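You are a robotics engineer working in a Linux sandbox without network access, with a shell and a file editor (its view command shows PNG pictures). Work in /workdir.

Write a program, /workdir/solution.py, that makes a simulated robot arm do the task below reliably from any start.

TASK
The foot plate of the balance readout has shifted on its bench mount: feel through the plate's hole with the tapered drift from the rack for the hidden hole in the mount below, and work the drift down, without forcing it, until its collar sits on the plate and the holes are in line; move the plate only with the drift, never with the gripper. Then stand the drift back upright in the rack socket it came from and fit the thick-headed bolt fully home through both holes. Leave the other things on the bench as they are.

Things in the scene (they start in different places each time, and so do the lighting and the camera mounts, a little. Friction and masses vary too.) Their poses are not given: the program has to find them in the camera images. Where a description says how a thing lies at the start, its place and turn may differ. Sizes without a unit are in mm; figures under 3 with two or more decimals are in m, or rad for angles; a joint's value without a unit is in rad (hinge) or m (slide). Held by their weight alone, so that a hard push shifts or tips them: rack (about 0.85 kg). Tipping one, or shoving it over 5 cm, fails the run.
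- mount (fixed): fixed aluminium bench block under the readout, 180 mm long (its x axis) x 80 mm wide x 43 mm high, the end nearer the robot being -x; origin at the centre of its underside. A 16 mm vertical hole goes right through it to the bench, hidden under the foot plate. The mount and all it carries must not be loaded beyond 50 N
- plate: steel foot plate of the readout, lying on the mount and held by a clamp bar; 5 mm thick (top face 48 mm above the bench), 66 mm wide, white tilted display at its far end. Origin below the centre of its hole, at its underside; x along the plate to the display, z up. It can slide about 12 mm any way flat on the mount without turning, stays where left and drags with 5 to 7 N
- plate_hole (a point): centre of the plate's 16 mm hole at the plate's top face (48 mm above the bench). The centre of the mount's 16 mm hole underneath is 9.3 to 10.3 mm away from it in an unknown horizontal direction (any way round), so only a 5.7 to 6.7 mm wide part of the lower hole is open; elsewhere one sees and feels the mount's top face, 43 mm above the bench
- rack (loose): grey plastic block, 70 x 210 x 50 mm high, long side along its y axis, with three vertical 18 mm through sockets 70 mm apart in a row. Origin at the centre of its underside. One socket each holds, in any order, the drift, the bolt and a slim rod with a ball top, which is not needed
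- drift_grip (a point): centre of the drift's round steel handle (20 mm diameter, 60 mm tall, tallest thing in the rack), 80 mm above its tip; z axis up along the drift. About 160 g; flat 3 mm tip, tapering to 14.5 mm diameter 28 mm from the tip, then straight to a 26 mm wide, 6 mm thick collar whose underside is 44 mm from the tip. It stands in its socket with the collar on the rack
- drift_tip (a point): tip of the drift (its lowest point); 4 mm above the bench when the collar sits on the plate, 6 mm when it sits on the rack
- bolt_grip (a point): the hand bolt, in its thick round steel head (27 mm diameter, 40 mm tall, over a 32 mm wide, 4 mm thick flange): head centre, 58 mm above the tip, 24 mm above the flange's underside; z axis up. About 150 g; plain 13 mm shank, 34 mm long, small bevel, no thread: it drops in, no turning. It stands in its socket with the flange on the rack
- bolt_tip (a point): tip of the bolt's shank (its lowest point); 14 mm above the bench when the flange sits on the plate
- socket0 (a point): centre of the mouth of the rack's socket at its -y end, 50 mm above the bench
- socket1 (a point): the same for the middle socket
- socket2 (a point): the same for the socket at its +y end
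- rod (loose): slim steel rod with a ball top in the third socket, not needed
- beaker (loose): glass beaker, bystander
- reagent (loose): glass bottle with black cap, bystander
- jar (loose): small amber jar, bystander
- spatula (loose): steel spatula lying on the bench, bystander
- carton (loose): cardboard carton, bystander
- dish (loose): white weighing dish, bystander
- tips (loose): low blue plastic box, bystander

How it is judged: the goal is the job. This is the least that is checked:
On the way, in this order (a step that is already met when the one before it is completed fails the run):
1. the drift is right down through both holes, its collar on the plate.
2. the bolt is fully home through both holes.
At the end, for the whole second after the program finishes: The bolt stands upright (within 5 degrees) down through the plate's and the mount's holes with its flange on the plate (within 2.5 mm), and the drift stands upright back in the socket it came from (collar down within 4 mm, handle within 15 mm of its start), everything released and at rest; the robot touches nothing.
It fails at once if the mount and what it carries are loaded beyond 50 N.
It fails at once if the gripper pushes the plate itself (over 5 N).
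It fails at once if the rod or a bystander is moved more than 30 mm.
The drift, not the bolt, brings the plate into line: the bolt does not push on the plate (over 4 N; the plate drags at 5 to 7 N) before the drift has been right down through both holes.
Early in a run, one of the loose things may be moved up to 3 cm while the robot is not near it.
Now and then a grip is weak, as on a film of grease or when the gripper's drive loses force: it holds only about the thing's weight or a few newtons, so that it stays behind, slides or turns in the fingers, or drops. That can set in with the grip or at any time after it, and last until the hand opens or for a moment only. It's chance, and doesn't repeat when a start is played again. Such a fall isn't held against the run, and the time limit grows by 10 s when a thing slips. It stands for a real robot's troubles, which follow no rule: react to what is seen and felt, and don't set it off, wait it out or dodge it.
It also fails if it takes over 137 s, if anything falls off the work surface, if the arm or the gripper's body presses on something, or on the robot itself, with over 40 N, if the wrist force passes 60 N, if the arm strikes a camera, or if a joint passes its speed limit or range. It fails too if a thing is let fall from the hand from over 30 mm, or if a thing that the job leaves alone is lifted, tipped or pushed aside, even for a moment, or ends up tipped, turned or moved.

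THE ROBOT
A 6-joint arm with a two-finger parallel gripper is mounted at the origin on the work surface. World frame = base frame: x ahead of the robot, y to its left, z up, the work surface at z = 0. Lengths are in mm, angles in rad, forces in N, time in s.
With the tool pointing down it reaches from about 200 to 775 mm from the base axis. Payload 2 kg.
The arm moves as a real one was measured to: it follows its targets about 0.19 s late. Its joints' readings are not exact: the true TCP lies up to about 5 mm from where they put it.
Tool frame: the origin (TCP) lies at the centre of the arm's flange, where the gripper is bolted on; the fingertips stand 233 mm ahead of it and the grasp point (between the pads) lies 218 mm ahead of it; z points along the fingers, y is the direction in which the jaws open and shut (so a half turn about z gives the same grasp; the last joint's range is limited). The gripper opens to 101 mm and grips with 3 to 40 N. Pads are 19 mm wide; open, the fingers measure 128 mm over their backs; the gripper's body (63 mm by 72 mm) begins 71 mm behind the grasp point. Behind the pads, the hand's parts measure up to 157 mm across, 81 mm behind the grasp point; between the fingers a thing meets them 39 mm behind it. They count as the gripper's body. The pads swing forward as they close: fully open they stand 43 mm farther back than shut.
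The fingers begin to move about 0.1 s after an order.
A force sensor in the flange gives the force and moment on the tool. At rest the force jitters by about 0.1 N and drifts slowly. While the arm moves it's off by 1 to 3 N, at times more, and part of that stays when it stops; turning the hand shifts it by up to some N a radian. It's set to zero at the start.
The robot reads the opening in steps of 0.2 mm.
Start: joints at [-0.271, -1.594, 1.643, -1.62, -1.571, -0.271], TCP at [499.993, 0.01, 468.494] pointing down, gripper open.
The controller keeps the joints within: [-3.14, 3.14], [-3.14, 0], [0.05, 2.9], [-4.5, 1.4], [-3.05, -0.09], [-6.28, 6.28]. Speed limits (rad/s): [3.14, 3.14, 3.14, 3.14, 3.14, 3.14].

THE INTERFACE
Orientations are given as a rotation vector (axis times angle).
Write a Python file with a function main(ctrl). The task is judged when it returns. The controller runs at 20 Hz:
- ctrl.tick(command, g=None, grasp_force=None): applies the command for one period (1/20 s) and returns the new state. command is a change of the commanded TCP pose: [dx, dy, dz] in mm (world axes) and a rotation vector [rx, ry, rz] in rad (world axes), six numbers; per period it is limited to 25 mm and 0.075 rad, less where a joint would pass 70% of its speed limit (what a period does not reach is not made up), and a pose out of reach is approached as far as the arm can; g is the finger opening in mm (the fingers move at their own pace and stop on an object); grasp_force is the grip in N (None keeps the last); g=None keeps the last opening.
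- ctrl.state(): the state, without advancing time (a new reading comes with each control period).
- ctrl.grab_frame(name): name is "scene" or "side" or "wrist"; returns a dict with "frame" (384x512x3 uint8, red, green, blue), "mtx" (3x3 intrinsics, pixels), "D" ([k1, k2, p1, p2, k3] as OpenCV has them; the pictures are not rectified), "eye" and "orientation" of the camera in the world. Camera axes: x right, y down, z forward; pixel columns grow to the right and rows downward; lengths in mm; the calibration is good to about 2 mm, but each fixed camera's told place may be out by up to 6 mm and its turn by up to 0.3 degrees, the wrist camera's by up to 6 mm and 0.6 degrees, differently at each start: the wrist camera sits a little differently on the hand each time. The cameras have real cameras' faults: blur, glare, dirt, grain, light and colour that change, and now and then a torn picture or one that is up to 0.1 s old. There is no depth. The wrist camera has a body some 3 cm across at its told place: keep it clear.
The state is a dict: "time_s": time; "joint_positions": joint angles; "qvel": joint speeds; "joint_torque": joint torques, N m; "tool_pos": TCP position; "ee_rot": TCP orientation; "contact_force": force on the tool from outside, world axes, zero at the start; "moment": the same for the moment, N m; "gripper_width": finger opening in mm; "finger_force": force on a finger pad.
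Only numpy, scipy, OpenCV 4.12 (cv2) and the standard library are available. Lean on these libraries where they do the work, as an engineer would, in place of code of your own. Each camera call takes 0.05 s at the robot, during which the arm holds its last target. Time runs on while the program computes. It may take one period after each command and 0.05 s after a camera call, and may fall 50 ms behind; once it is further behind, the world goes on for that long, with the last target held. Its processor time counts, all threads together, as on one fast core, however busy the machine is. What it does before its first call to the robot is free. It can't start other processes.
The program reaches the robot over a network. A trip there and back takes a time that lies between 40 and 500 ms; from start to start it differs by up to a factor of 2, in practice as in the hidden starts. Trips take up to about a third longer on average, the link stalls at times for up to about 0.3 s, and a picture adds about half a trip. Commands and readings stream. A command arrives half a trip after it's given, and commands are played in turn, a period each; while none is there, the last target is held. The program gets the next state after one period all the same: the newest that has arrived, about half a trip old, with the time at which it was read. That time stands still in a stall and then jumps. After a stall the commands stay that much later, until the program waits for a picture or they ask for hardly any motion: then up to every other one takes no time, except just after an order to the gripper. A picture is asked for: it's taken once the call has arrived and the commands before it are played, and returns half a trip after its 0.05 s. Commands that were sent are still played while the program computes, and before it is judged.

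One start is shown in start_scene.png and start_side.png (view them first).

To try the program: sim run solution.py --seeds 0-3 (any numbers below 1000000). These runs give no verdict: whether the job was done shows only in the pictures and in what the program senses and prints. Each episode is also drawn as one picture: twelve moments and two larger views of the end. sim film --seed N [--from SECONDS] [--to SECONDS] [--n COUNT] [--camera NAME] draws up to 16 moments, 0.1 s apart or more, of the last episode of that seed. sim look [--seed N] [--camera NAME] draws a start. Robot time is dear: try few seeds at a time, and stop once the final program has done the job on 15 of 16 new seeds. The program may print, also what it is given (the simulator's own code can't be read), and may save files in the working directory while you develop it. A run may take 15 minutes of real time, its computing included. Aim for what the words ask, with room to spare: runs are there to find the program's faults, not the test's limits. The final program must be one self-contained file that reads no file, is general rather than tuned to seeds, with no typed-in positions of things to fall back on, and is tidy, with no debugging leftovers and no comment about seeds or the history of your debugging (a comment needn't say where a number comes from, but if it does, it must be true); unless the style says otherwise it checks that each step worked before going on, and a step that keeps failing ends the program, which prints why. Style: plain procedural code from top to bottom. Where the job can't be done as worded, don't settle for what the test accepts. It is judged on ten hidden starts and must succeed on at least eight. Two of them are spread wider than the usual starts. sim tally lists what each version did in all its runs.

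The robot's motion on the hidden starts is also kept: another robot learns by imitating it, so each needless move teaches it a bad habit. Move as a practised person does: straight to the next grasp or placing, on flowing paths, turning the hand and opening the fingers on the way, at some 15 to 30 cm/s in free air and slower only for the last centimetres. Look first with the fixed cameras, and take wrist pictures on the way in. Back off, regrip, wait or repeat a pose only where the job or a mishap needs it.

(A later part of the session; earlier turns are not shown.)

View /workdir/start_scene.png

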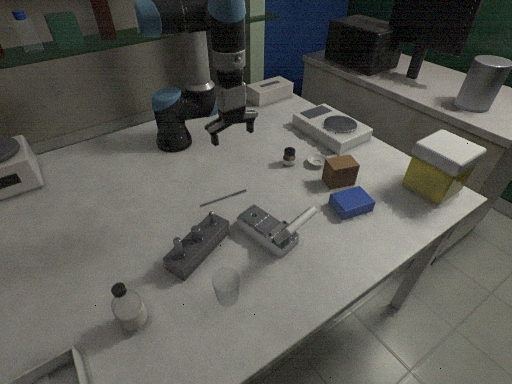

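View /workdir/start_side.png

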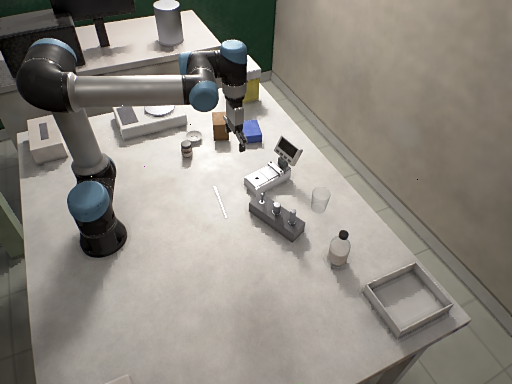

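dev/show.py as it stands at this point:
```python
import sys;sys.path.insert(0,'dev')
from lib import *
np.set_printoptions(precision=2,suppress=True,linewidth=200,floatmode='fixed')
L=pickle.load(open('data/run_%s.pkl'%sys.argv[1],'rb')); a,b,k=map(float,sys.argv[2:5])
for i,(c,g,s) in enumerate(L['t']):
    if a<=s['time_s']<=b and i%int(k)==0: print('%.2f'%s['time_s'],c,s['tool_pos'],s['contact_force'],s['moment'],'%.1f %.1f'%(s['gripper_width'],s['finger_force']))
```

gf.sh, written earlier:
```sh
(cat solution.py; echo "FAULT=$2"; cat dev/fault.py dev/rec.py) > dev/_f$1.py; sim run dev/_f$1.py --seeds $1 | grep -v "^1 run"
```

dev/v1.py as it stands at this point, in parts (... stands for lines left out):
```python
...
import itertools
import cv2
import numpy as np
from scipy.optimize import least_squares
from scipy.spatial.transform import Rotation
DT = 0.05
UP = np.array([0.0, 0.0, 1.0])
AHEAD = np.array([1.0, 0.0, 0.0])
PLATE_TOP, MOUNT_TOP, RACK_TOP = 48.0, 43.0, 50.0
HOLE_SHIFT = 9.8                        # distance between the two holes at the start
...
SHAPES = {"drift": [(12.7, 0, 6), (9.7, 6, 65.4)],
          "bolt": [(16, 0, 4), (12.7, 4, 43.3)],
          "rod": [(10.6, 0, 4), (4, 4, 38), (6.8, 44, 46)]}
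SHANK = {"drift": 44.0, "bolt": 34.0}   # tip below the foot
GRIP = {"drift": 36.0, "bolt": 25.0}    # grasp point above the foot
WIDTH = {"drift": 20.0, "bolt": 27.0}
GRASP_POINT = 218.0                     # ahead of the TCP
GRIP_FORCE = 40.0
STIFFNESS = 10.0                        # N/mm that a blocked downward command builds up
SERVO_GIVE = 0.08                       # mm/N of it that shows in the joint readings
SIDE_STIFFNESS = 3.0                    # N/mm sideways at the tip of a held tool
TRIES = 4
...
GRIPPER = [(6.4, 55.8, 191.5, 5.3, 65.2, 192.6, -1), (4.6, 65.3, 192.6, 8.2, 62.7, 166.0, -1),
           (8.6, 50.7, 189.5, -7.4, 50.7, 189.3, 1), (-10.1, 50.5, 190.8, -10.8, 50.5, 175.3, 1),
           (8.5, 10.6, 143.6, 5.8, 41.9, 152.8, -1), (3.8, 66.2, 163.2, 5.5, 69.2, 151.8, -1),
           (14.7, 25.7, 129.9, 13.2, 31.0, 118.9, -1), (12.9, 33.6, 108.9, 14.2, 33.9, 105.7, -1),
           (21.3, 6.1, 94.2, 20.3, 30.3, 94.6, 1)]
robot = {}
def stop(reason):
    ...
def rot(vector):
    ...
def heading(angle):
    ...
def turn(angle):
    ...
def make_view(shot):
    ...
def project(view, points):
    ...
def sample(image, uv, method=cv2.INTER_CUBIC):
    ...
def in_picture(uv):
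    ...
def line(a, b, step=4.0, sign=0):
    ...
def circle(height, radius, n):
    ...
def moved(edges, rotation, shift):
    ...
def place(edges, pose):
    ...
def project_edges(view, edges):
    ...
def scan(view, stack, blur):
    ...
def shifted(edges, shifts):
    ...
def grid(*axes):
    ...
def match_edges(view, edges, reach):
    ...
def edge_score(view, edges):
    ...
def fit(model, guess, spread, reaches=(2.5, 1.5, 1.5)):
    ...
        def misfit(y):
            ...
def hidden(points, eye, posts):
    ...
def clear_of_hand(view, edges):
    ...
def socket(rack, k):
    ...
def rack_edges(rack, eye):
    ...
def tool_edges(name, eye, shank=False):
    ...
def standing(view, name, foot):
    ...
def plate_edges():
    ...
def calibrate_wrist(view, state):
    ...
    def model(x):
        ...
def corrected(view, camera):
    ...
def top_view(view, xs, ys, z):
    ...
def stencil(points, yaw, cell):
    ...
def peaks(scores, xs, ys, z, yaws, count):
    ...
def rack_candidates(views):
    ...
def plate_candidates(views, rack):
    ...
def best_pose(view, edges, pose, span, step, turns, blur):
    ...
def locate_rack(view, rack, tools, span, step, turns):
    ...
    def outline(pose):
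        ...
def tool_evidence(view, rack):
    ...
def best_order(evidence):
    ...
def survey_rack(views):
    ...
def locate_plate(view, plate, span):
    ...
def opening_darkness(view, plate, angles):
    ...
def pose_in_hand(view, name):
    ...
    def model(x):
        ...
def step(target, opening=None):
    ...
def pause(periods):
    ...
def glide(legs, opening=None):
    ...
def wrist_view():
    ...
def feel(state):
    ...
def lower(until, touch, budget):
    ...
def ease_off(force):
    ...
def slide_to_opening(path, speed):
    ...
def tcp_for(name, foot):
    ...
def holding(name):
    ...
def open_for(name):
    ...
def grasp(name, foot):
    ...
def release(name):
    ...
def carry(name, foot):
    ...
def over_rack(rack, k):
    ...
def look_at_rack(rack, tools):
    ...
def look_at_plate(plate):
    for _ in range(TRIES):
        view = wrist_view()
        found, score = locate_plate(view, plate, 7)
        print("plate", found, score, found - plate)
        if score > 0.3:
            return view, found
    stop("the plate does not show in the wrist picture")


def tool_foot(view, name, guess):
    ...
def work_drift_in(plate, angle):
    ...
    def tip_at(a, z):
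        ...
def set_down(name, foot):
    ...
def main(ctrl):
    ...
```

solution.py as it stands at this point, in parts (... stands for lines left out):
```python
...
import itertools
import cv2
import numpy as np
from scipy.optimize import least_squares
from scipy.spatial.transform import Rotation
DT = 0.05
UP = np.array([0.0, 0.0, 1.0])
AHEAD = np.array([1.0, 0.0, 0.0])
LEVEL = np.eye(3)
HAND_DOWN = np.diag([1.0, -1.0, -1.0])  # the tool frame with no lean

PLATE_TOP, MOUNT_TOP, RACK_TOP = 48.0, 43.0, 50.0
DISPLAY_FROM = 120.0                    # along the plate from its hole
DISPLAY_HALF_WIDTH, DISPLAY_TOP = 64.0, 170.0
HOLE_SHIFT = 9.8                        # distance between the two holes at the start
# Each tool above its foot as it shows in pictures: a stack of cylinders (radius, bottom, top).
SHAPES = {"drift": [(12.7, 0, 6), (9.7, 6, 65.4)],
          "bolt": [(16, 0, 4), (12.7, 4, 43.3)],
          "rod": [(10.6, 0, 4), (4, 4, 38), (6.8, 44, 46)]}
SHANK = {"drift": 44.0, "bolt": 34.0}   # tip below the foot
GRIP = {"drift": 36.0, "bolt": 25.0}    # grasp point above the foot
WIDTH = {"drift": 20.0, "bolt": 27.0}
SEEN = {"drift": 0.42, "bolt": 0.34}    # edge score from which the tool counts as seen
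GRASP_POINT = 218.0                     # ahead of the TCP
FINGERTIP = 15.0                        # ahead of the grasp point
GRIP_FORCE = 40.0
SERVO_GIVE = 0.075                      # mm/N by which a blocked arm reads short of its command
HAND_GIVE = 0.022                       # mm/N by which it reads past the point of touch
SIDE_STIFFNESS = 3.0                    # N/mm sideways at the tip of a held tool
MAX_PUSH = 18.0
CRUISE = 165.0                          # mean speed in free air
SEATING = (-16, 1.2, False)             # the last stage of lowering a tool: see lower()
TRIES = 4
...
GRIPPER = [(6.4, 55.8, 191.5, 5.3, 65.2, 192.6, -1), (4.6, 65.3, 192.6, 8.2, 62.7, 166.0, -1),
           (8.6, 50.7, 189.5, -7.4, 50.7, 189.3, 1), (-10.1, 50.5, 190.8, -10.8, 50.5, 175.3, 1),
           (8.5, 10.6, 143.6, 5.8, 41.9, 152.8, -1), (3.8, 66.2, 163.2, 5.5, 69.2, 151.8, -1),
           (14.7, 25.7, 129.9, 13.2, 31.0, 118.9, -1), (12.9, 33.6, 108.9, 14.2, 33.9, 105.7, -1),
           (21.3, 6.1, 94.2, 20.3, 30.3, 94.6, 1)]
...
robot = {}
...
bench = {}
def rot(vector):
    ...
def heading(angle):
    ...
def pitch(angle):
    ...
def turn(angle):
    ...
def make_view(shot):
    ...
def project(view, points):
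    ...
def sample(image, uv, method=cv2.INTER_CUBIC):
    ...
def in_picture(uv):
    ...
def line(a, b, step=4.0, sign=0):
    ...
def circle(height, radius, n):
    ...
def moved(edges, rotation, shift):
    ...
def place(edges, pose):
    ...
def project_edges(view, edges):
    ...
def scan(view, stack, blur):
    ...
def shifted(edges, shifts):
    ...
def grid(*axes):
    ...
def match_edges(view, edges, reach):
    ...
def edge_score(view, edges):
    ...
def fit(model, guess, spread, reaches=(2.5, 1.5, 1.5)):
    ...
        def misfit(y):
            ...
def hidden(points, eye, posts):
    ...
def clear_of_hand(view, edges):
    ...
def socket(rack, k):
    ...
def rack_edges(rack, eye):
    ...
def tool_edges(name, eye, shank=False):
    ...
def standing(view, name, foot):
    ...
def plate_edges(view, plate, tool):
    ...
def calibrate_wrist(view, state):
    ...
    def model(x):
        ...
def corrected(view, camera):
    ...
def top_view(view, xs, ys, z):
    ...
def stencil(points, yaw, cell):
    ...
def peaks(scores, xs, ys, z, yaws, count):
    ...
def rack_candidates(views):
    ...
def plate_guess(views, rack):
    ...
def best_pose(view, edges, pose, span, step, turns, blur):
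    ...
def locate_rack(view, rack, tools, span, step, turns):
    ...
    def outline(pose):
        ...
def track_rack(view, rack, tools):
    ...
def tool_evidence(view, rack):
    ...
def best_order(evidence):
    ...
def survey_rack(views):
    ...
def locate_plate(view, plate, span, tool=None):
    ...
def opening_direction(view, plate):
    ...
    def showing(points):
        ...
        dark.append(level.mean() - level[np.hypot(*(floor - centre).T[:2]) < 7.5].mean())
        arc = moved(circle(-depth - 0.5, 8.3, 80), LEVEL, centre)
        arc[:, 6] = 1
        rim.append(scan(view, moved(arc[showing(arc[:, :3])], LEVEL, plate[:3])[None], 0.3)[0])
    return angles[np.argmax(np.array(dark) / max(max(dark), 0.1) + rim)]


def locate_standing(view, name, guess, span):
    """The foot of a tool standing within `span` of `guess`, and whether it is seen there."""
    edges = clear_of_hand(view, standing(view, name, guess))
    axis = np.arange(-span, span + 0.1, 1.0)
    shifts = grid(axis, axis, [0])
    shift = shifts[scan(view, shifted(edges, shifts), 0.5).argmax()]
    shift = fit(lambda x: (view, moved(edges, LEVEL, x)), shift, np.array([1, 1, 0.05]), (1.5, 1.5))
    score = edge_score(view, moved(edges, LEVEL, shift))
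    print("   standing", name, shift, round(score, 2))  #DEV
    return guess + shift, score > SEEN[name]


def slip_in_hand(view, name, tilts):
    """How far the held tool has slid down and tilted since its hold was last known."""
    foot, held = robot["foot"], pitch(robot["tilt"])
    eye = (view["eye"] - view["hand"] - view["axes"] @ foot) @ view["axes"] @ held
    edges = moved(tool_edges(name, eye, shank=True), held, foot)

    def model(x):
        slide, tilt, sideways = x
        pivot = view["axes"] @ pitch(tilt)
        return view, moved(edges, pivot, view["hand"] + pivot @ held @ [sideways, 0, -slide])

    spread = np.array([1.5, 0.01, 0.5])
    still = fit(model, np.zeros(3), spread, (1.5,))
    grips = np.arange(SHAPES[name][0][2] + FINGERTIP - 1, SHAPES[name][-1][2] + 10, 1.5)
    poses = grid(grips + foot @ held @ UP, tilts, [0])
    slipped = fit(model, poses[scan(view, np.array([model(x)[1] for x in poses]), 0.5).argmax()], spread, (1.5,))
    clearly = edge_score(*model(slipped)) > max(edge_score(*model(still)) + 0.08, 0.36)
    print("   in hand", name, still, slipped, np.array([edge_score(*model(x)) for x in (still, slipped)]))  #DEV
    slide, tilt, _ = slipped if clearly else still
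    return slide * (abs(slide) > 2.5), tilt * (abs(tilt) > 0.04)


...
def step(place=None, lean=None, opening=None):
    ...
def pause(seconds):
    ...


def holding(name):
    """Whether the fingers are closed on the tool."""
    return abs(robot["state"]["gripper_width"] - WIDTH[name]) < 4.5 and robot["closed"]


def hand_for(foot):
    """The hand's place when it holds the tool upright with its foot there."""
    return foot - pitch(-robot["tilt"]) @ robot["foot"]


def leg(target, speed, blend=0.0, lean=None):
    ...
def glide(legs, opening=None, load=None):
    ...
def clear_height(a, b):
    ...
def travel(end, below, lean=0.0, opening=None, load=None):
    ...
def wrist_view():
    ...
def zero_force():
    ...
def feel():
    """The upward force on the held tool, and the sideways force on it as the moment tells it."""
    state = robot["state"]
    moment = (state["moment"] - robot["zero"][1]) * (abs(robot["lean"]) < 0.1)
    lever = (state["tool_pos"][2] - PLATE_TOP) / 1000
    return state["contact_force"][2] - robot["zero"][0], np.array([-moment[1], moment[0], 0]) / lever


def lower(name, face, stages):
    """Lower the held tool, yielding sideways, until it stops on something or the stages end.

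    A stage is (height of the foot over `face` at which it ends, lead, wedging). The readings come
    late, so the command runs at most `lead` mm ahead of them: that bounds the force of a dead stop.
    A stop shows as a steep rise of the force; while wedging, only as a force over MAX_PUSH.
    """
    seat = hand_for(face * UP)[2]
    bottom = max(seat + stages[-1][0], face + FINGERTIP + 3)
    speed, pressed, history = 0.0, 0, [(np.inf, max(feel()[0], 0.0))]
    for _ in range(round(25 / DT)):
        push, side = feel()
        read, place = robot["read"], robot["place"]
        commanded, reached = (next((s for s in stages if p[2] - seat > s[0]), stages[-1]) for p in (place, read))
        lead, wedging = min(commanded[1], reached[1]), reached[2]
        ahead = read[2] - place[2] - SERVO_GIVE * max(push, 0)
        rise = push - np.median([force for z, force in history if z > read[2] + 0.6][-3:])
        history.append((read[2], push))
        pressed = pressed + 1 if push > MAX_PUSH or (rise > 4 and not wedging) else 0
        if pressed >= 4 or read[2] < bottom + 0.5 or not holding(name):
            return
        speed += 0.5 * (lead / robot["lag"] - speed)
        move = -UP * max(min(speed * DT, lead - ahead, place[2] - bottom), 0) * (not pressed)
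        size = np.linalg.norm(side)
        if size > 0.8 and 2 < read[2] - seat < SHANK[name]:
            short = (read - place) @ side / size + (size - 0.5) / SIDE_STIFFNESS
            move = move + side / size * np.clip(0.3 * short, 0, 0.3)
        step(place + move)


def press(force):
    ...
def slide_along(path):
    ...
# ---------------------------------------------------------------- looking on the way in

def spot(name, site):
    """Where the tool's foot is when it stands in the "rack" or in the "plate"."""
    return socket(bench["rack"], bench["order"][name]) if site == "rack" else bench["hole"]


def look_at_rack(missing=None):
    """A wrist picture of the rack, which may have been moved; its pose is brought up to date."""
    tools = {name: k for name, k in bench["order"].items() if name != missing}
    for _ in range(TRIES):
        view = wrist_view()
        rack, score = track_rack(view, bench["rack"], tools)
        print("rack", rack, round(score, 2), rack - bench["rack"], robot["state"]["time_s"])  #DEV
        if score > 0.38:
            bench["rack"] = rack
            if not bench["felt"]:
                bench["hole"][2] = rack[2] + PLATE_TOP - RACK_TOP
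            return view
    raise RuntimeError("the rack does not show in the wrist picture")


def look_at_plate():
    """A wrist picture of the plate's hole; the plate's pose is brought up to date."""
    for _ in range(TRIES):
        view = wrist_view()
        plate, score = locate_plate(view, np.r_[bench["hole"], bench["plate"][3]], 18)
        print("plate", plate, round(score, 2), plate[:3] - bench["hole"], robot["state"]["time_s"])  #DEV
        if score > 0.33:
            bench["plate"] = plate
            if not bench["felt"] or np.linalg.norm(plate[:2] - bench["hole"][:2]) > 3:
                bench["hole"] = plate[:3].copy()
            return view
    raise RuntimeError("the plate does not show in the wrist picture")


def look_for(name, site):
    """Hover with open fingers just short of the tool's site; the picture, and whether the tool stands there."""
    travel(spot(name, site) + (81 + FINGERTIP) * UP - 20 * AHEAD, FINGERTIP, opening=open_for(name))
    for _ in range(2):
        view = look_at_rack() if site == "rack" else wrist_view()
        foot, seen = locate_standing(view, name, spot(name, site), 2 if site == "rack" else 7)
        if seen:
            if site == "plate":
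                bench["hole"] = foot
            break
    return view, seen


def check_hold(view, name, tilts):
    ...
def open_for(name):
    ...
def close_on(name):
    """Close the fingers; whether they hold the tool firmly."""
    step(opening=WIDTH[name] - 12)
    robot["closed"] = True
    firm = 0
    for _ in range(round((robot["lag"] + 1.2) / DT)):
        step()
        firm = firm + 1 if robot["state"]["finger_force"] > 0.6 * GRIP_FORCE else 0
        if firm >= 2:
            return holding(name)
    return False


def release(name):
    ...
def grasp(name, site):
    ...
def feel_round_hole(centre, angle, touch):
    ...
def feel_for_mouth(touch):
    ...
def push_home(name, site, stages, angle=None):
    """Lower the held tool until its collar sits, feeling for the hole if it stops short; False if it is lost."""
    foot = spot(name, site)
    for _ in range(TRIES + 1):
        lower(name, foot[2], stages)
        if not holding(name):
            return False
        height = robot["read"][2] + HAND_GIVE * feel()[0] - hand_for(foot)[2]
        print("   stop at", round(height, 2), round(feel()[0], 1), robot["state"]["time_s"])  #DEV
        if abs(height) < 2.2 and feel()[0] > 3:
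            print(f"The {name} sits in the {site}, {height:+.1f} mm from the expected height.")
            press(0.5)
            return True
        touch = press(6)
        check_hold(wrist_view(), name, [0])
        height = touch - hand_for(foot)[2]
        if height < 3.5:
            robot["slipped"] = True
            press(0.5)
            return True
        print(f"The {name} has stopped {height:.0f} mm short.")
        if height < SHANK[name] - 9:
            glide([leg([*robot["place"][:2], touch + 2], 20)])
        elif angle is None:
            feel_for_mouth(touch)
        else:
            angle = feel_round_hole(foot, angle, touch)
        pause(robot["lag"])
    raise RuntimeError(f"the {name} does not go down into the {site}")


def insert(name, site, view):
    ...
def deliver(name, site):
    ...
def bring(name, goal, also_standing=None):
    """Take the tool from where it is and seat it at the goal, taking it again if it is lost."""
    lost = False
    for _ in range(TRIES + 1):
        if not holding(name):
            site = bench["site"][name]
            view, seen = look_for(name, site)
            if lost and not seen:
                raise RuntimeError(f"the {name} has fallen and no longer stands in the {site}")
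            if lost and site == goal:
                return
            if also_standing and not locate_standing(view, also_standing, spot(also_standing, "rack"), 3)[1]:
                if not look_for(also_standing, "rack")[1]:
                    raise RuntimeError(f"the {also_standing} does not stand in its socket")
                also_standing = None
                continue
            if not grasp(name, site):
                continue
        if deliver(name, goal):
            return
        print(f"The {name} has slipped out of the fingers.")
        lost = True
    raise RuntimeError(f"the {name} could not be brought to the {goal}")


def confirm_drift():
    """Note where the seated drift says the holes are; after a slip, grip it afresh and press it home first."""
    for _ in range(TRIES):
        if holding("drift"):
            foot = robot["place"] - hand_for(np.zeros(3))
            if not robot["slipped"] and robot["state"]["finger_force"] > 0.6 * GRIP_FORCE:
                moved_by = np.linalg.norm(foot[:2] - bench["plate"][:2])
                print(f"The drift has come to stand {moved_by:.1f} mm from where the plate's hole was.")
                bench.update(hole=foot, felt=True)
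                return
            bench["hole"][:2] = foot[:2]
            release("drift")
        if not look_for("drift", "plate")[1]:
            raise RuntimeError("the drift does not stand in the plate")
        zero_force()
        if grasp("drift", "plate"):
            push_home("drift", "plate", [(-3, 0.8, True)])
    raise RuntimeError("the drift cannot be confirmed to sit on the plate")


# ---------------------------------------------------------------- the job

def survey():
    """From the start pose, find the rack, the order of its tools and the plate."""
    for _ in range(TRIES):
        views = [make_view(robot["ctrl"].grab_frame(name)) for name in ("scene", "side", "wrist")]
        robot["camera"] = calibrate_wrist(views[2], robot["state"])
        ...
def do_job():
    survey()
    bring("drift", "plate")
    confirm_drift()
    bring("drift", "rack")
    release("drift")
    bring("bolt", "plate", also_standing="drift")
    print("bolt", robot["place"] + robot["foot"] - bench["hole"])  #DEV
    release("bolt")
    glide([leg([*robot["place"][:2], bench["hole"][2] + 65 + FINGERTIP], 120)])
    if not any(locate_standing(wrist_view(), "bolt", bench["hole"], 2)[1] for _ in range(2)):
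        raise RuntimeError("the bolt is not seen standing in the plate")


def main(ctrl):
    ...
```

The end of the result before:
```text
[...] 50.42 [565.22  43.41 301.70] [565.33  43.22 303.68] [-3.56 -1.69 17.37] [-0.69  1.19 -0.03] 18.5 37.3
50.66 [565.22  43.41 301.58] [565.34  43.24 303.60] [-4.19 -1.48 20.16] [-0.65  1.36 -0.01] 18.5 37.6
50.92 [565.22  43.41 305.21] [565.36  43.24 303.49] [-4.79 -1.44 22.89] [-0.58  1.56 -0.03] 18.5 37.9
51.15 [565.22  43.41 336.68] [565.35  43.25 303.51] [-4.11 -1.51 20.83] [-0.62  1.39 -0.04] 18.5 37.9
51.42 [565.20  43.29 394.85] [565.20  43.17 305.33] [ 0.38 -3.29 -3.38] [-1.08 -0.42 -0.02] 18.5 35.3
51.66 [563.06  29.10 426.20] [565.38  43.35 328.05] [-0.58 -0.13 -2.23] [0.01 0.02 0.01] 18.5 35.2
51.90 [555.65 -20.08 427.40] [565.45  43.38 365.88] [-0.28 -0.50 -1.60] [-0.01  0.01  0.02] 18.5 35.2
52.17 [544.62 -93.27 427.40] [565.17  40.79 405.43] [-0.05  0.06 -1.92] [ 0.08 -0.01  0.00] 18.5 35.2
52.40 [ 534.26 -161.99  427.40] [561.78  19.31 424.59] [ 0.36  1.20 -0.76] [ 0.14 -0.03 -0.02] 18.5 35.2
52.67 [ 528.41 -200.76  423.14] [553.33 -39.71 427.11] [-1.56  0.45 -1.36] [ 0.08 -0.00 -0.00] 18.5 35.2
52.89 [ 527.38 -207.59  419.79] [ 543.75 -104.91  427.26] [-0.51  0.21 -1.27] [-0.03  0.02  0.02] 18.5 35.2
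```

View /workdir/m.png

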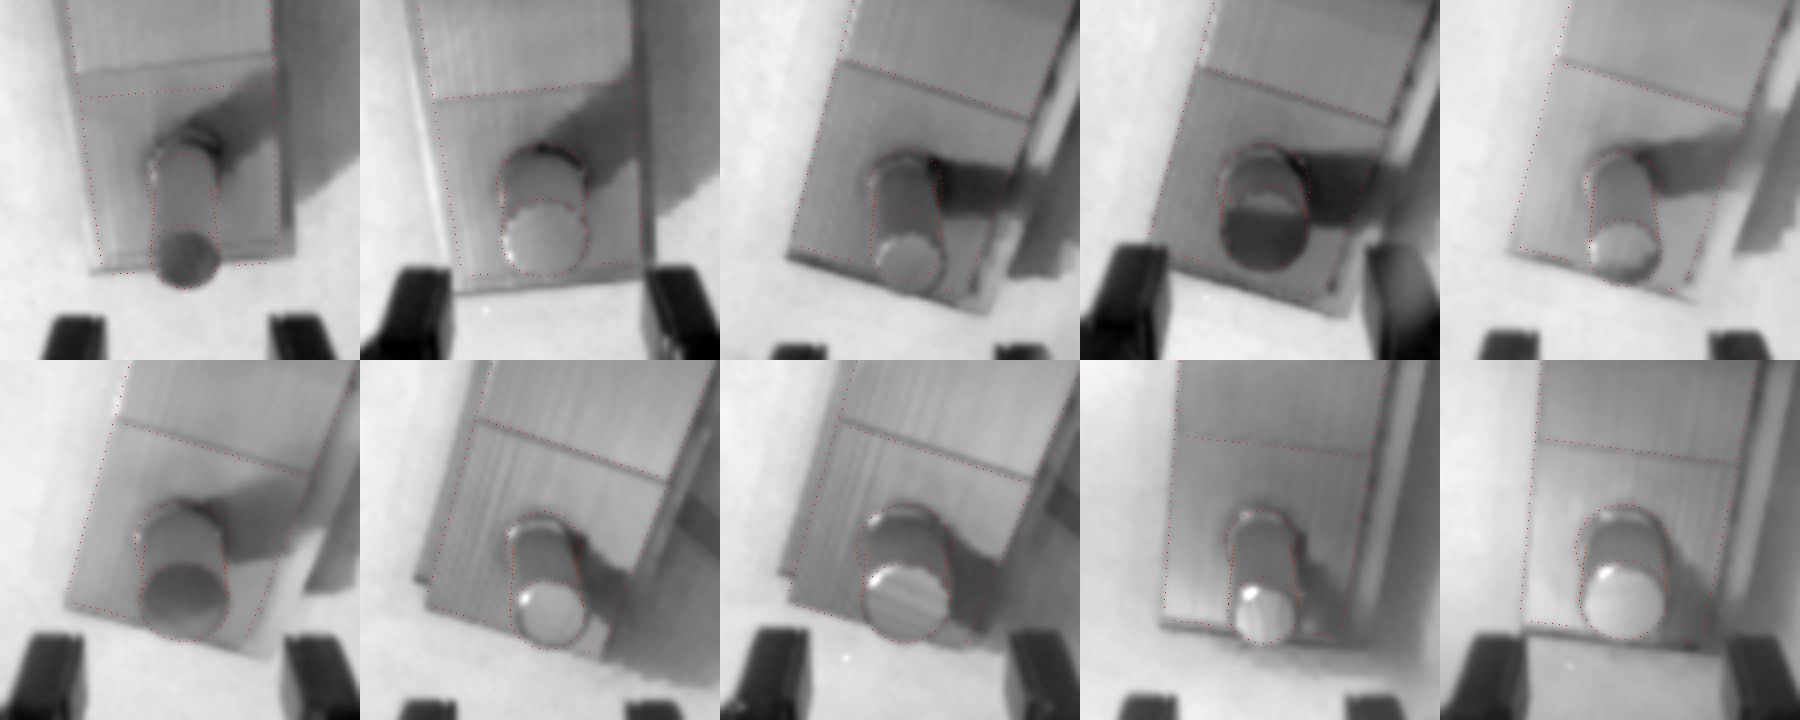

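```bash
cd /workdir; python3 - <<'E'
s=open('solution.py').read()
def rep(a,b):
    global s
    assert s.count(a)==1,(s.count(a),a)
    s=s.replace(a,b)
rep('''def lower(name, face, stages):''','''def lower(name, face, stages, angle):''')
rep('''    A stop shows as a steep rise of the force; while wedging, only as a force over MAX_PUSH.
''','''    A stop shows as a steep rise of the force; while wedging, only as a force over MAX_PUSH.
    Given the `angle` towards the lower hole, the hand follows the wedging taper that way.
''')
rep('''        size = np.linalg.norm(side)
''','''        if commanded[2] and angle is not None:
            move = move - move[2] * TAPER_RUN * heading(angle)
        size = np.linalg.norm(side)
''')
rep("lower(name, foot[2], stages)","lower(name, foot[2], stages, angle)")
rep('''# Each tool above its foot''','''TAPER_RUN = 0.16                        # sideways travel of the wedging drift per mm of descent
# Each tool above its foot''')
rep('''        view = look_at_rack() if site == "rack" else wrist_view()
        foot, seen = locate_standing(view, name, spot(name, site), 2 if site == "rack" else 7)
        if seen:
            if site == "plate":
                bench["hole"] = foot
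            break
    return view, seen
''','''        view = look_at_rack() if site == "rack" else look_at_plate(name)
        if stands(view, name, site):
            return view, True
    return view, False
''')
rep('''def look_at_plate():
    """A wrist picture of the plate's hole; the plate's pose is brought up to date."""''','''def look_at_plate(tool=None):
    """A wrist picture of the plate's hole, open or with a tool in it; the plate's pose is brought up to date."""''')
rep('bench["plate"][3]], 18)','bench["plate"][3]], 18, tool)')
rep("        if score > 0.33:\n","        if score > 0.3:\n")
i=s.index("def locate_standing"); j=s.index("def slip_in_hand"); s=s[:i]+s[j:]
rep('''def look_at_rack(''','''def stands(view, name, site):
    """Whether the picture shows the tool standing upright at the site."""
    edges = clear_of_hand(view, standing(view, name, spot(name, site)))
    shifts = grid(range(-3, 4), range(-3, 4), [0])
    shift = shifts[scan(view, shifted(edges, shifts), 0.5).argmax()]
    shift = fit(lambda x: (view, moved(edges, LEVEL, x)), shift, np.array([1, 1, 0.05]), (1.5, 1.5))
    print("   standing", name, shift, round(edge_score(view, moved(edges, LEVEL, shift)), 2))  #DEV
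    return edge_score(view, moved(edges, LEVEL, shift)) > SEEN[name]


def look_at_rack(''')
rep('not locate_standing(view, also_standing, spot(also_standing, "rack"), 3)[1]:','not stands(view, also_standing, "rack"):')
rep('locate_standing(wrist_view(), "bolt", bench["hole"], 2)[1] for','stands(wrist_view(), "bolt", "plate") for')
i=s.index("def confirm_drift"); j=s.index("# ---------------------------------------------------------------- the job")
s=s[:i]+'''def confirm_drift():
    """Note where the seated drift says the holes are; after a slip, grip it afresh and press it home instead."""
    if holding("drift") and firm() and not robot["slipped"]:
        foot = robot["place"] - hand_for(np.zeros(3))
        print(f"The drift has come to stand {np.hypot(*(foot - bench['hole'])[:2]):.1f} mm from where the plate's hole was.")
        bench.update(hole=foot, felt=True)
        return
    for _ in range(TRIES):
        release("drift")
        if not look_for("drift", "plate")[1]:
            raise RuntimeError("the drift does not stand in the plate")
        zero_force()
        if grasp("drift", "plate") and push_home("drift", "plate", [(-3, 1.0, True)]) and firm() and not robot["slipped"]:
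            return
    raise RuntimeError("the drift cannot be confirmed to sit on the plate")


'''+s[j:]
rep('''    firm = 0
''','''    steady = 0
''')
rep('''        firm = firm + 1 if robot["state"]["finger_force"] > 0.6 * GRIP_FORCE else 0
        if firm >= 2:''','''        steady = steady + 1 if firm() else 0
        if steady >= 2:''')
rep('''def hand_for(''','''def firm():
    return robot["state"]["finger_force"] > 0.6 * GRIP_FORCE


def hand_for(''')
open('solution.py','w').write(s)
E
sh dev/gf.sh 22 "{'grip':[(1,110,9999,19.9)]}" >o1 & sh dev/gf.sh 24 "{'grip':[(1,130,9999,19.92),(3,8,35,31)]}" > o2 & sh dev/gf.sh 25 "{'wrongdir':0.7}" > o3 & wait; cat o1 o2 o3 | cut -c1-170
```

```text
seed 22: ran (78.78 s, 1.67 s of it while the program computed)
  peaks (forces smoothed over 0.04 s; joint_speed as a share of its limit): {'wrist_N': 25.11, 'joint_speed': 0.18}
  printed:
    survey [ 588.03 -262.47   50.14    0.56] {'drift': 2, 'bolt': 0, 'rod': 1} 1.3 [565.05  42.78  48.02   0.09] 0.66 0.84
    rack [ 589.14 -267.15   51.81    0.55] 0.62 [ 1.11 -4.68  1.67 -0.01] 4.4583
       standing drift [-0.8   0.18 -0.  ] 0.6
    plate [565.58  42.92  49.8    0.1 ] 0.65 [ 0.52  0.13 -0.01] 9.6417
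       in hand drift [ 0.87 -0.   -0.4 ] [ 0.73 -0.   -0.31] [0.71 0.7 ]
    dir 0.0 0.6000000000000001
    ## fault 19.9 11.925
       stop at -14.21 11.5 35.7333
       in hand drift [-0.04  0.   -0.18] [-1.13  0.   -0.11] [0.4  0.43]
    plate [565.16  42.66  49.84   0.08] 0.41 [-0.41 -0.26  0.05] 39.525
       standing drift [-0.56  0.29 -0.  ] 0.44
       stop at 0.39 21.1 42.8333
    The drift sits in the plate, +0.4 mm from the expected height.
    rack [ 589.01 -267.28   51.17    0.55] 0.65 [-0.13 -0.13 -0.64 -0.  ] 46.2833
       in hand drift [ 0.35 -0.    0.13] [ 3.75 -0.18  0.18] [0.59 0.67]
    The drift has slid 4 mm and turned -10 degrees in the fingers.
       stop at -2.2 7.7 57.8167
    The drift sits in the rack, -2.2 mm from the expected height.
    rack [ 589.73 -266.16   50.79    0.55] 0.62 [ 0.73  1.13 -0.38 -0.  ] 60.8083
       standing bolt [-0.57 -0.06 -0.  ] 0.64
       standing drift [-0.1  -0.23 -0.  ] 0.64
    plate [574.63  42.26  48.75   0.1 ] 0.65 [ 9.47 -0.4  -0.04] 66.5833
       in hand bolt [ 0.92 -0.01  0.39] [ 6.09  0.01 -0.04] [0.54 0.72]
    The bolt has slid 6 mm and turned 0 degrees in the fingers.
       stop at 0.5 7.1 74.8
    The bolt sits in the plate, +0.5 mm from the expected height.
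    bolt [0.   0.   0.46]
       standing bolt [1.   0.19 0.  ] 0.48
    Done: the bolt is home and the drift is back in its socket.
    log 1143747
seed 22 drawn, picture: /workdir/pics/film_53_22.png
seed 24: ran (41.77 s, 1.11 s of it while the program computed)
  peaks (forces smoothed over 0.04 s; joint_speed as a share of its limit): {'wrist_N': 20.32, 'joint_speed': 0.21}
  printed:
    survey [ 409.07 -187.34   49.68   -0.06] {'drift': 1, 'bolt': 0, 'rod': 2} 1.46 [475.17   4.56  48.06   0.  ] 0.56 0.8
    rack [ 407.42 -187.32   51.05   -0.07] 0.53 [-1.65  0.02  1.37 -0.01] 4.8583
       standing drift [-0.75  0.83 -0.  ] 0.52
    plate [476.29   3.71  49.09  -0.  ] 0.6 [ 1.12 -0.85  0.04] 9.7917
       in hand drift [ 1.16 -0.   -0.1 ] [ 1.48 -0.   -0.19] [0.62 0.62]
    dir 25.0 0.6000000000000001
    ## fault 19.92 13.375
       stop at -13.85 16.7 35.825
    Stopped: the arm does not reach its target.
    log 1145244
seed 24 drawn, picture: /workdir/pics/film_54_24.png
seed 25: ran (58.93 s, 1.57 s of it while the program computed)
  peaks (forces smoothed over 0.04 s; joint_speed as a share of its limit): {'wrist_N': 19.78, 'joint_speed': 0.21}
  printed:
    survey [ 424.7  -277.7    49.91    0.31] {'drift': 0, 'bolt': 2, 'rod': 1} 1.41 [546.04   4.27  48.02  -0.1 ] 0.63 0.76
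    rack [ 423.33 -282.56   51.97    0.29] 0.48 [-1.37 -4.86  2.06 -0.01] 5.95
       standing drift [ 1.01 -0.42  0.  ] 0.53
    plate [545.8    4.26  49.98  -0.1 ] 0.62 [-0.24 -0.01  0.01] 11.9083
       in hand drift [ 0.12 -0.   -0.02] [ 0.28 -0.   -0.12] [0.6 0.6]
    dir 210.10704565915765 0.7000000000000001
       stop at 0.32 9.7 27.8083
    The drift sits in the plate, +0.3 mm from the expected height.
    The drift has come to stand 9.3 mm from where the plate's hole was.
    rack [ 422.93 -282.09   51.58    0.29] 0.48 [-0.4   0.47 -0.39 -0.  ] 31.9583
       in hand drift [ 0.2   0.   -0.14] [ 0.55  0.   -0.28] [0.56 0.56]
       stop at 0.89 7.8 35.8667
    The drift sits in the rack, +0.9 mm from the expected height.
    rack [ 421.75 -282.61   51.82    0.29] 0.54 [-1.17 -0.51  0.24  0.  ] 39.3333
       standing bolt [ 0.85 -0.2  -0.  ] 0.56
       standing drift [-0.44 -0.14  0.  ] 0.55
    plate [537.68   4.98  50.18  -0.1 ] 0.58 [ 1.13 -0.17 -0.07] 44.7333
       in hand bolt [ 0.11  0.01 -0.26] [ 0.2   0.01 -0.31] [0.58 0.58]
       stop at 0.21 7.6 54.4583
    The bolt sits in the plate, +0.2 mm from the expected height.
    bolt [0.   0.   0.16]
       standing bolt [ 1.4  -0.08  0.  ] 0.55
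    Done: the bolt is home and the drift is back in its socket.
    log 1138837
seed 25 drawn, picture: /workdir/pics/film_55_25.png
```

```bash
cd /workdir; python3 dev/show.py 1143747 14 37 10; echo; python3 dev/show.py 1145244 16 42 10; echo;  python3 dev/show.py 1138837 14 28 8; sim film --seed 22 --from 14 --to 44 --n 12 --camera wrist
```

```text
14.20 [570.25  42.92 338.13] [570.06  42.92 340.05] [-1.07  0.19 -1.19] [ 0.02 -0.01  0.03] 20.0 0.9
14.71 [570.58  42.92 336.09] [570.20  42.91 338.24] [-0.92 -0.52 -0.46] [-0.07  0.06  0.01] 20.0 1.0
15.21 [570.93  42.92 333.90] [570.54  42.90 336.52] [-0.41 -0.98  2.44] [-0.07  0.11 -0.00] 20.0 1.0
15.71 [571.29  42.92 331.64] [570.90  42.91 334.28] [-1.40 -0.97  2.21] [-0.09  0.13  0.01] 20.0 1.0
16.20 [571.63  42.92 329.54] [571.24  42.90 332.11] [-0.99 -0.84  1.64] [-0.09  0.10 -0.00] 20.0 1.0
16.69 [572.00  42.92 327.20] [571.58  42.89 329.95] [-0.60 -0.35  2.17] [-0.08  0.13 -0.01] 20.0 1.0
17.19 [572.35  42.92 325.01] [571.94  42.90 327.73] [-1.05 -0.50  2.07] [-0.08  0.14  0.01] 20.0 1.0
17.67 [572.62  42.84 322.68] [572.28  42.90 325.57] [-0.36 -0.51  2.08] [-0.09  0.13  0.00] 20.0 1.0
18.18 [572.96  42.84 320.55] [572.62  42.85 323.23] [-1.25 -0.02  1.97] [-0.07  0.15  0.02] 20.0 1.0
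18.66 [573.33  42.84 318.23] [572.89  42.83 321.04] [-0.20 -0.29  1.90] [-0.08  0.14  0.01] 20.0 1.0
19.20 [573.64  42.84 316.27] [573.27  42.83 318.68] [-0.77  0.20  1.84] [-0.08  0.16  0.01] 20.0 0.9
19.71 [573.53  42.66 314.15] [573.57  42.82 316.85] [-1.20 -0.01  2.35] [-0.08  0.24  0.03] 20.0 1.2
20.18 [573.86  42.65 311.97] [573.56  42.68 314.83] [-0.78 -0.41  2.22] [-0.06  0.01  0.02] 20.0 1.8
20.71 [573.89  42.65 309.73] [573.84  42.65 312.66] [0.36 0.11 2.96] [ 0.01 -0.10  0.00] 20.0 2.2
21.15 [573.89  42.65 307.92] [573.95  42.65 310.81] [ 0.32 -0.10  3.41] [ 0.02 -0.17 -0.02] 20.0 2.6
21.71 [573.89  42.65 305.68] [573.95  42.65 308.55] [0.27 0.52 4.07] [ 0.05 -0.20  0.02] 20.0 2.8
22.20 [573.99  42.70 305.06] [573.96  42.67 306.37] [0.51 0.37 3.92] [ 0.09 -0.21  0.01] 20.0 3.0
22.70 [574.05  42.74 304.06] [574.03  42.71 305.46] [0.24 0.77 3.90] [ 0.16 -0.22  0.01] 20.0 3.0
23.15 [574.05  42.74 303.12] [574.13  42.76 304.66] [-0.02  0.58  4.34] [ 0.17 -0.21  0.01] 20.0 3.2
23.68 [574.05  42.74 302.15] [574.14  42.77 303.68] [-0.33  0.70  4.76] [ 0.16 -0.22  0.03] 20.0 3.3
24.19 [574.05  42.74 301.27] [574.13  42.73 302.63] [-0.28 -0.13  4.49] [ 0.04 -0.25  0.01] 20.0 3.0
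24.71 [574.05  42.74 300.27] [574.15  42.71 301.76] [0.20 0.18 4.81] [-0.02 -0.37  0.02] 20.0 3.2
25.19 [574.05  42.74 299.35] [574.17  42.67 300.90] [-0.18 -0.32  4.76] [-0.16 -0.41  0.03] 20.0 3.3
25.68 [574.05  42.74 298.40] [574.19  42.65 299.99] [ 0.58 -0.36  5.34] [-0.25 -0.53  0.04] 20.0 3.6
26.16 [574.05  42.74 297.49] [574.15  42.63 298.91] [ 0.80 -0.51  3.59] [-0.39 -0.49  0.03] 20.0 3.2
26.68 [574.05  42.74 296.50] [574.16  42.61 297.99] [ 1.03 -1.14  3.41] [-0.49 -0.54  0.02] 20.0 3.3
27.20 [574.05  42.74 295.63] [574.17  42.59 296.94] [ 1.10 -1.45  2.24] [-0.53 -0.62  0.00] 20.0 3.1
27.71 [574.05  42.74 294.74] [574.18  42.58 296.06] [ 1.45 -1.36  2.43] [-0.53 -0.67  0.01] 20.0 3.1
28.20 [574.05  42.74 293.81] [574.18  42.59 295.14] [ 1.73 -1.61  2.03] [-0.57 -0.69 -0.00] 20.0 3.0
28.71 [574.05  42.74 292.92] [574.18  42.58 294.20] [ 1.68 -1.91  2.34] [-0.57 -0.71 -0.02] 20.0 2.9
29.19 [574.05  42.74 291.99] [574.19  42.58 293.39] [ 1.63 -1.77  2.68] [-0.57 -0.71  0.03] 20.0 2.9
29.68 [574.05  42.74 291.16] [574.23  42.56 292.59] [ 2.43 -2.38  2.68] [-0.59 -0.93  0.01] 20.0 2.9
30.20 [574.05  42.74 290.37] [574.28  42.55 291.85] [ 3.29 -2.19  3.90] [-0.60 -1.17  0.01] 20.0 2.8
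30.71 [574.05  42.74 289.64] [574.32  42.54 291.15] [ 3.75 -1.86  4.74] [-0.64 -1.33  0.00] 20.0 2.8
31.19 [574.05  42.74 288.87] [574.36  42.54 290.66] [ 3.67 -2.07  7.11] [-0.63 -1.32  0.00] 20.0 3.7
31.68 [574.05  42.74 288.26] [574.45  42.52 290.14] [ 5.08 -1.82  8.50] [-0.64 -1.79 -0.00] 20.0 4.5
32.21 [574.05  42.74 287.80] [574.54  42.51 289.66] [ 6.31 -2.49  9.39] [-0.65 -2.22  0.00] 20.0 5.0
32.70 [574.05  42.74 287.80] [574.59  42.51 289.35] [ 7.03 -2.85 10.04] [-0.64 -2.51 -0.02] 20.0 5.4
33.17 [574.05  42.74 287.80] [574.60  42.50 289.34] [ 7.05 -2.68 10.37] [-0.64 -2.51 -0.01] 20.0 5.4
33.69 [574.05  42.74 287.80] [574.60  42.50 289.33] [ 7.08 -2.75 10.29] [-0.65 -2.51  0.00] 20.0 5.4
34.21 [574.05  42.74 287.80] [574.60  42.50 289.34] [ 7.12 -2.55 10.41] [-0.65 -2.51 -0.00] 20.0 5.4
34.67 [574.05  42.74 287.80] [574.60  42.49 289.34] [ 7.01 -2.60 10.48] [-0.64 -2.51 -0.04] 20.0 5.4
35.18 [574.05  42.74 287.80] [574.60  42.50 289.34] [ 7.04 -2.65 10.52] [-0.64 -2.51 -0.01] 20.0 5.4
35.67 [574.05  42.74 287.80] [574.60  42.50 289.34] [ 7.30 -2.70 10.04] [-0.64 -2.52 -0.01] 20.0 5.4
36.19 [574.05  42.74 289.01] [574.60  42.50 289.37] [ 7.46 -2.71  9.36] [-0.64 -2.59 -0.02] 20.0 5.2

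16.04 [481.45   6.12 331.00] [481.07   5.90 333.82] [-0.94 -0.72  2.33] [-0.19  0.15  0.01] 20.0 1.0
16.54 [481.51   5.83 328.73] [481.39   6.03 331.61] [-0.89 -1.02  2.17] [-0.23  0.13  0.01] 20.0 1.2
17.07 [481.67   5.73 326.56] [481.49   5.81 329.12] [-1.22 -0.08  1.85] [-0.16  0.17 -0.01] 20.0 0.9
17.57 [481.99   5.88 324.32] [481.65   5.72 327.00] [-1.24 -0.06  1.22] [-0.12  0.15 -0.00] 20.0 0.7
18.06 [482.29   6.02 322.22] [481.92   5.81 324.89] [-1.29  0.00  1.55] [-0.15  0.15 -0.00] 20.0 0.8
18.58 [482.32   5.75 319.89] [482.27   5.96 322.52] [-0.83  0.13  1.66] [-0.20  0.19 -0.01] 20.0 1.1
19.04 [482.44   5.65 317.55] [482.28   5.74 320.44] [-0.42 -0.41  0.98] [-0.16  0.17 -0.00] 20.0 0.7
19.58 [482.51   5.56 315.41] [482.39   5.63 317.91] [-0.55 -0.37  1.11] [-0.12  0.19 -0.00] 20.0 0.6
20.09 [482.47   5.52 313.08] [482.50   5.55 315.82] [-1.26 -0.23  2.53] [-0.10  0.21 -0.00] 20.0 1.4
20.57 [482.75   5.65 310.98] [482.51   5.51 313.78] [-0.49  0.09  2.85] [-0.03  0.01  0.01] 20.0 2.2
21.08 [482.75   5.65 308.64] [482.76   5.62 311.40] [-0.31 -0.24  2.65] [ 0.02 -0.08  0.01] 20.0 2.5
21.56 [482.75   5.65 307.19] [482.81   5.65 309.56] [-0.80 -0.04  2.86] [ 0.08 -0.07  0.03] 20.0 2.7
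22.08 [482.75   5.65 304.98] [482.82   5.64 308.02] [ 0.08 -0.00  3.78] [ 0.06 -0.09  0.01] 20.0 3.0
22.57 [482.75   5.65 304.47] [482.83   5.64 305.89] [-0.43  1.11  4.87] [ 0.08 -0.06 -0.02] 20.0 3.3
23.02 [482.75   5.65 303.47] [482.84   5.65 304.96] [-0.53  1.62  4.48] [ 0.18 -0.11 -0.03] 20.0 3.5
23.58 [482.75   5.65 302.50] [482.85   5.68 304.03] [-0.16  1.94  5.30] [ 0.31 -0.23 -0.03] 20.0 3.8
24.07 [482.75   5.65 301.54] [482.87   5.71 303.09] [0.44 2.23 5.22] [ 0.44 -0.31 -0.03] 20.0 4.1
24.57 [482.75   5.65 300.62] [482.87   5.74 302.13] [0.74 2.79 5.05] [ 0.58 -0.36 -0.06] 20.0 4.3
25.07 [482.75   5.65 299.72] [482.89   5.75 301.22] [1.29 2.70 5.65] [ 0.72 -0.43 -0.02] 20.0 4.6
25.51 [482.75   5.65 298.78] [482.90   5.78 300.48] [1.18 2.56 6.30] [ 0.81 -0.43 -0.01] 20.0 4.9
26.08 [482.75   5.65 297.81] [482.91   5.83 299.29] [1.79 3.15 6.19] [ 1.08 -0.63  0.02] 20.0 5.2
26.57 [482.75   5.65 296.85] [482.94   5.87 298.51] [2.33 3.95 6.76] [ 1.31 -0.82  0.01] 20.0 5.5
27.07 [482.75   5.65 295.86] [483.00   5.88 297.66] [3.09 4.30 7.66] [ 1.48 -1.03  0.01] 20.0 5.9
27.58 [482.75   5.65 294.97] [483.07   5.89 296.82] [3.81 4.58 8.45] [ 1.57 -1.38  0.02] 20.2 6.0
28.08 [482.75   5.65 294.15] [483.13   5.89 295.97] [4.70 4.69 8.59] [ 1.60 -1.80  0.01] 20.2 6.0
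28.57 [482.75   5.65 293.37] [483.17   5.90 295.25] [5.57 5.27 8.79] [ 1.68 -2.00 -0.01] 20.2 6.1
29.05 [482.75   5.65 292.60] [483.20   5.90 294.53] [6.71 5.98 8.39] [ 1.80 -2.23  0.01] 20.2 6.1
29.56 [482.75   5.65 292.00] [483.23   5.93 293.83] [7.19 6.18 7.95] [ 1.86 -2.42 -0.01] 20.2 6.2
30.03 [482.75   5.65 291.28] [483.24   5.94 293.19] [7.63 6.34 7.69] [ 1.94 -2.56  0.00] 20.2 6.2
30.57 [482.75   5.65 290.61] [483.27   5.96 292.47] [7.86 6.28 8.03] [ 2.02 -2.76 -0.01] 20.2 6.2
31.08 [482.75   5.65 289.96] [483.29   5.97 291.85] [8.49 6.42 8.15] [ 2.10 -2.85  0.00] 20.2 6.2
31.57 [482.75   5.65 289.47] [483.28   5.98 291.17] [8.54 6.56 7.49] [ 2.13 -2.92  0.00] 20.2 6.1
32.08 [482.75   5.65 288.75] [483.28   5.98 290.61] [7.97 6.43 8.41] [ 2.15 -2.79  0.01] 20.2 6.0
32.58 [482.75   5.65 288.08] [483.32   6.01 290.13] [ 7.59  7.00 11.23] [ 2.38 -2.71  0.01] 20.2 6.6
33.07 [482.75   5.65 287.39] [483.40   6.04 289.65] [ 8.03  7.68 13.31] [ 2.58 -3.02  0.01] 20.2 7.5
33.58 [482.75   5.65 287.09] [483.49   6.06 289.18] [ 9.49  8.23 14.40] [ 2.78 -3.56 -0.01] 20.2 7.9
34.08 [482.75   5.65 287.09] [483.54   6.08 288.87] [10.13  8.69 14.79] [ 2.88 -3.76 -0.02] 20.2 8.1
34.58 [482.75   5.65 287.09] [483.55   6.08 288.86] [10.35  8.66 14.86] [ 2.87 -3.79 -0.02] 20.2 8.1
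35.09 [482.75   5.65 287.09] [483.55   6.07 288.87] [10.04  8.73 14.76] [ 2.91 -3.78 -0.01] 20.2 8.1
35.58 [482.75   5.65 287.09] [483.54   6.08 288.86] [10.37  8.88 14.80] [ 2.89 -3.79 -0.01] 20.2 8.1
36.04 [482.75   5.65 288.65] [483.54   6.08 288.86] [10.18  8.79 14.82] [ 2.89 -3.78 -0.00] 20.2 8.1
37.20 [482.75   5.65 288.65] [483.23   6.00 289.57] [7.57 6.67 4.83] [ 2.12 -2.80 -0.04] 20.2 5.1
38.34 [482.75   5.65 288.65] [483.23   5.99 289.56] [7.66 6.67 5.17] [ 2.14 -2.78 -0.04] 20.2 5.1
39.46 [482.75   5.65 288.65] [483.23   5.99 289.56] [7.71 6.50 5.15] [ 2.16 -2.78 -0.03] 20.2 5.1

14.10 [541.90   2.01 347.59] [541.89   2.01 349.27] [-1.15  0.68 -0.36] [-0.04 -0.03 -0.03] 18.5 34.9
14.48 [541.90   2.01 346.33] [541.89   2.00 348.29] [-1.13  0.58 -0.53] [-0.04 -0.04 -0.01] 18.5 34.9
14.87 [541.90   2.01 345.08] [541.89   2.01 347.11] [-0.94  0.79 -0.72] [-0.03 -0.04 -0.01] 18.5 34.9
15.30 [541.90   2.01 343.96] [541.89   2.00 345.81] [-0.94  1.05 -0.50] [-0.04 -0.04 -0.02] 18.5 34.9
15.69 [541.90   2.01 342.70] [541.88   2.01 344.69] [-0.64  0.48 -0.50] [-0.03 -0.01 -0.00] 18.5 34.9
16.10 [541.90   2.01 341.44] [541.88   2.02 343.46] [-0.80  1.06 -0.86] [-0.04 -0.00 -0.00] 18.5 34.9
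16.50 [541.90   2.01 340.19] [541.88   2.02 342.18] [-0.71  0.86 -0.91] [ 0.03  0.06 -0.00] 18.5 34.9
16.82 [541.86   1.98 339.11] [541.86   2.04 341.15] [-1.46  0.68 -0.37] [ 0.11  0.16 -0.00] 18.5 34.9
17.29 [541.42   2.06 337.85] [541.84   2.05 339.64] [-1.12  0.85 -0.45] [ 0.24  0.34 -0.01] 18.5 34.9
17.70 [541.05   2.04 336.34] [541.58   2.09 338.41] [-1.49  1.12 -0.17] [0.26 0.32 0.00] 18.5 34.9
18.07 [540.62   2.25 334.74] [541.25   2.16 337.27] [-0.72  1.48  1.40] [ 0.49  0.16 -0.00] 18.5 35.0
18.49 [540.28   2.96 333.14] [540.90   2.27 335.79] [-0.47  2.47  3.13] [ 0.94  0.00 -0.02] 18.5 35.3
18.86 [540.11   3.69 331.54] [540.53   2.65 334.49] [-0.10  2.39  4.21] [ 1.02 -0.11 -0.02] 18.5 35.5
19.25 [539.95   3.90 330.00] [540.26   3.31 332.94] [-0.17  1.22  4.82] [ 0.53 -0.16 -0.02] 18.5 35.4
19.65 [539.83   4.10 328.43] [540.09   3.82 331.35] [-0.65  1.19  4.26] [ 0.35 -0.08 -0.01] 18.5 35.4
20.08 [539.63   4.12 327.02] [539.93   4.04 329.63] [-0.40  1.34  3.70] [ 0.33  0.10 -0.02] 18.5 35.4
20.50 [539.33   4.15 325.42] [539.75   4.18 328.03] [-0.87  1.57  4.70] [0.35 0.24 0.02] 18.5 35.4
20.90 [538.98   4.19 323.82] [539.51   4.21 326.57] [-1.21  0.91  4.84] [ 0.40  0.30 -0.00] 18.5 35.5
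21.25 [538.63   4.25 322.22] [539.24   4.24 325.29] [-1.22  1.61  5.15] [ 0.42  0.32 -0.01] 18.5 35.5
21.67 [538.28   4.34 320.77] [538.90   4.30 323.70] [-1.13  1.13  4.24] [ 0.48  0.29 -0.03] 18.5 35.5
22.10 [537.91   4.47 319.20] [538.54   4.36 322.07] [-1.01  1.06  4.10] [ 0.52  0.30 -0.01] 18.5 35.5
22.46 [537.59   4.57 317.75] [538.20   4.48 320.69] [-1.22  1.25  4.03] [ 0.50  0.25 -0.01] 18.5 35.5
22.88 [537.24   4.74 316.18] [537.81   4.59 318.92] [-1.09  1.36  3.35] [ 0.44  0.16 -0.02] 18.5 35.4
23.28 [536.96   4.76 314.63] [537.48   4.69 317.50] [-0.86  1.23  3.07] [0.34 0.18 0.01] 18.5 35.3
23.64 [536.73   4.67 313.11] [537.19   4.80 316.07] [-1.21  0.93  4.27] [ 0.24  0.22 -0.01] 18.5 35.3
24.07 [536.49   4.63 311.58] [536.89   4.77 314.37] [-1.18  0.87  2.27] [ 0.20  0.11 -0.00] 18.5 35.1
24.41 [536.43   4.81 310.29] [536.70   4.72 313.08] [-0.69  1.06  2.20] [ 0.25 -0.02 -0.00] 18.5 35.1
24.87 [536.50   5.07 308.75] [536.50   4.74 311.37] [0.23 1.41 1.72] [ 0.29 -0.17 -0.00] 18.5 35.2
25.29 [536.55   5.15 307.15] [536.47   4.94 309.94] [0.32 0.80 2.22] [ 0.11 -0.17 -0.00] 18.5 35.1
25.66 [536.55   5.15 305.77] [536.53   5.10 308.52] [ 0.09 -0.15  1.79] [-0.04 -0.08 -0.00] 18.5 35.1
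26.07 [536.55   5.15 305.39] [536.55   5.13 306.90] [-0.22 -0.15  1.83] [-0.06 -0.02 -0.01] 18.5 35.1
26.48 [536.55   5.15 304.79] [536.56   5.13 305.62] [-0.69  0.34  1.76] [-0.07 -0.04 -0.02] 18.5 35.1
26.90 [536.55   5.15 304.10] [536.55   5.14 305.26] [-0.73  0.33  2.03] [-0.04 -0.04 -0.02] 18.5 35.1
27.29 [536.55   5.15 303.42] [536.56   5.14 304.62] [-0.38  0.19  2.47] [-0.07 -0.02 -0.02] 18.5 35.1
27.67 [536.55   5.15 302.73] [536.56   5.16 304.16] [-1.93  0.57  6.15] [ 0.07  0.53 -0.01] 18.5 35.6
picture: /workdir/pics/part_0_22.png
```

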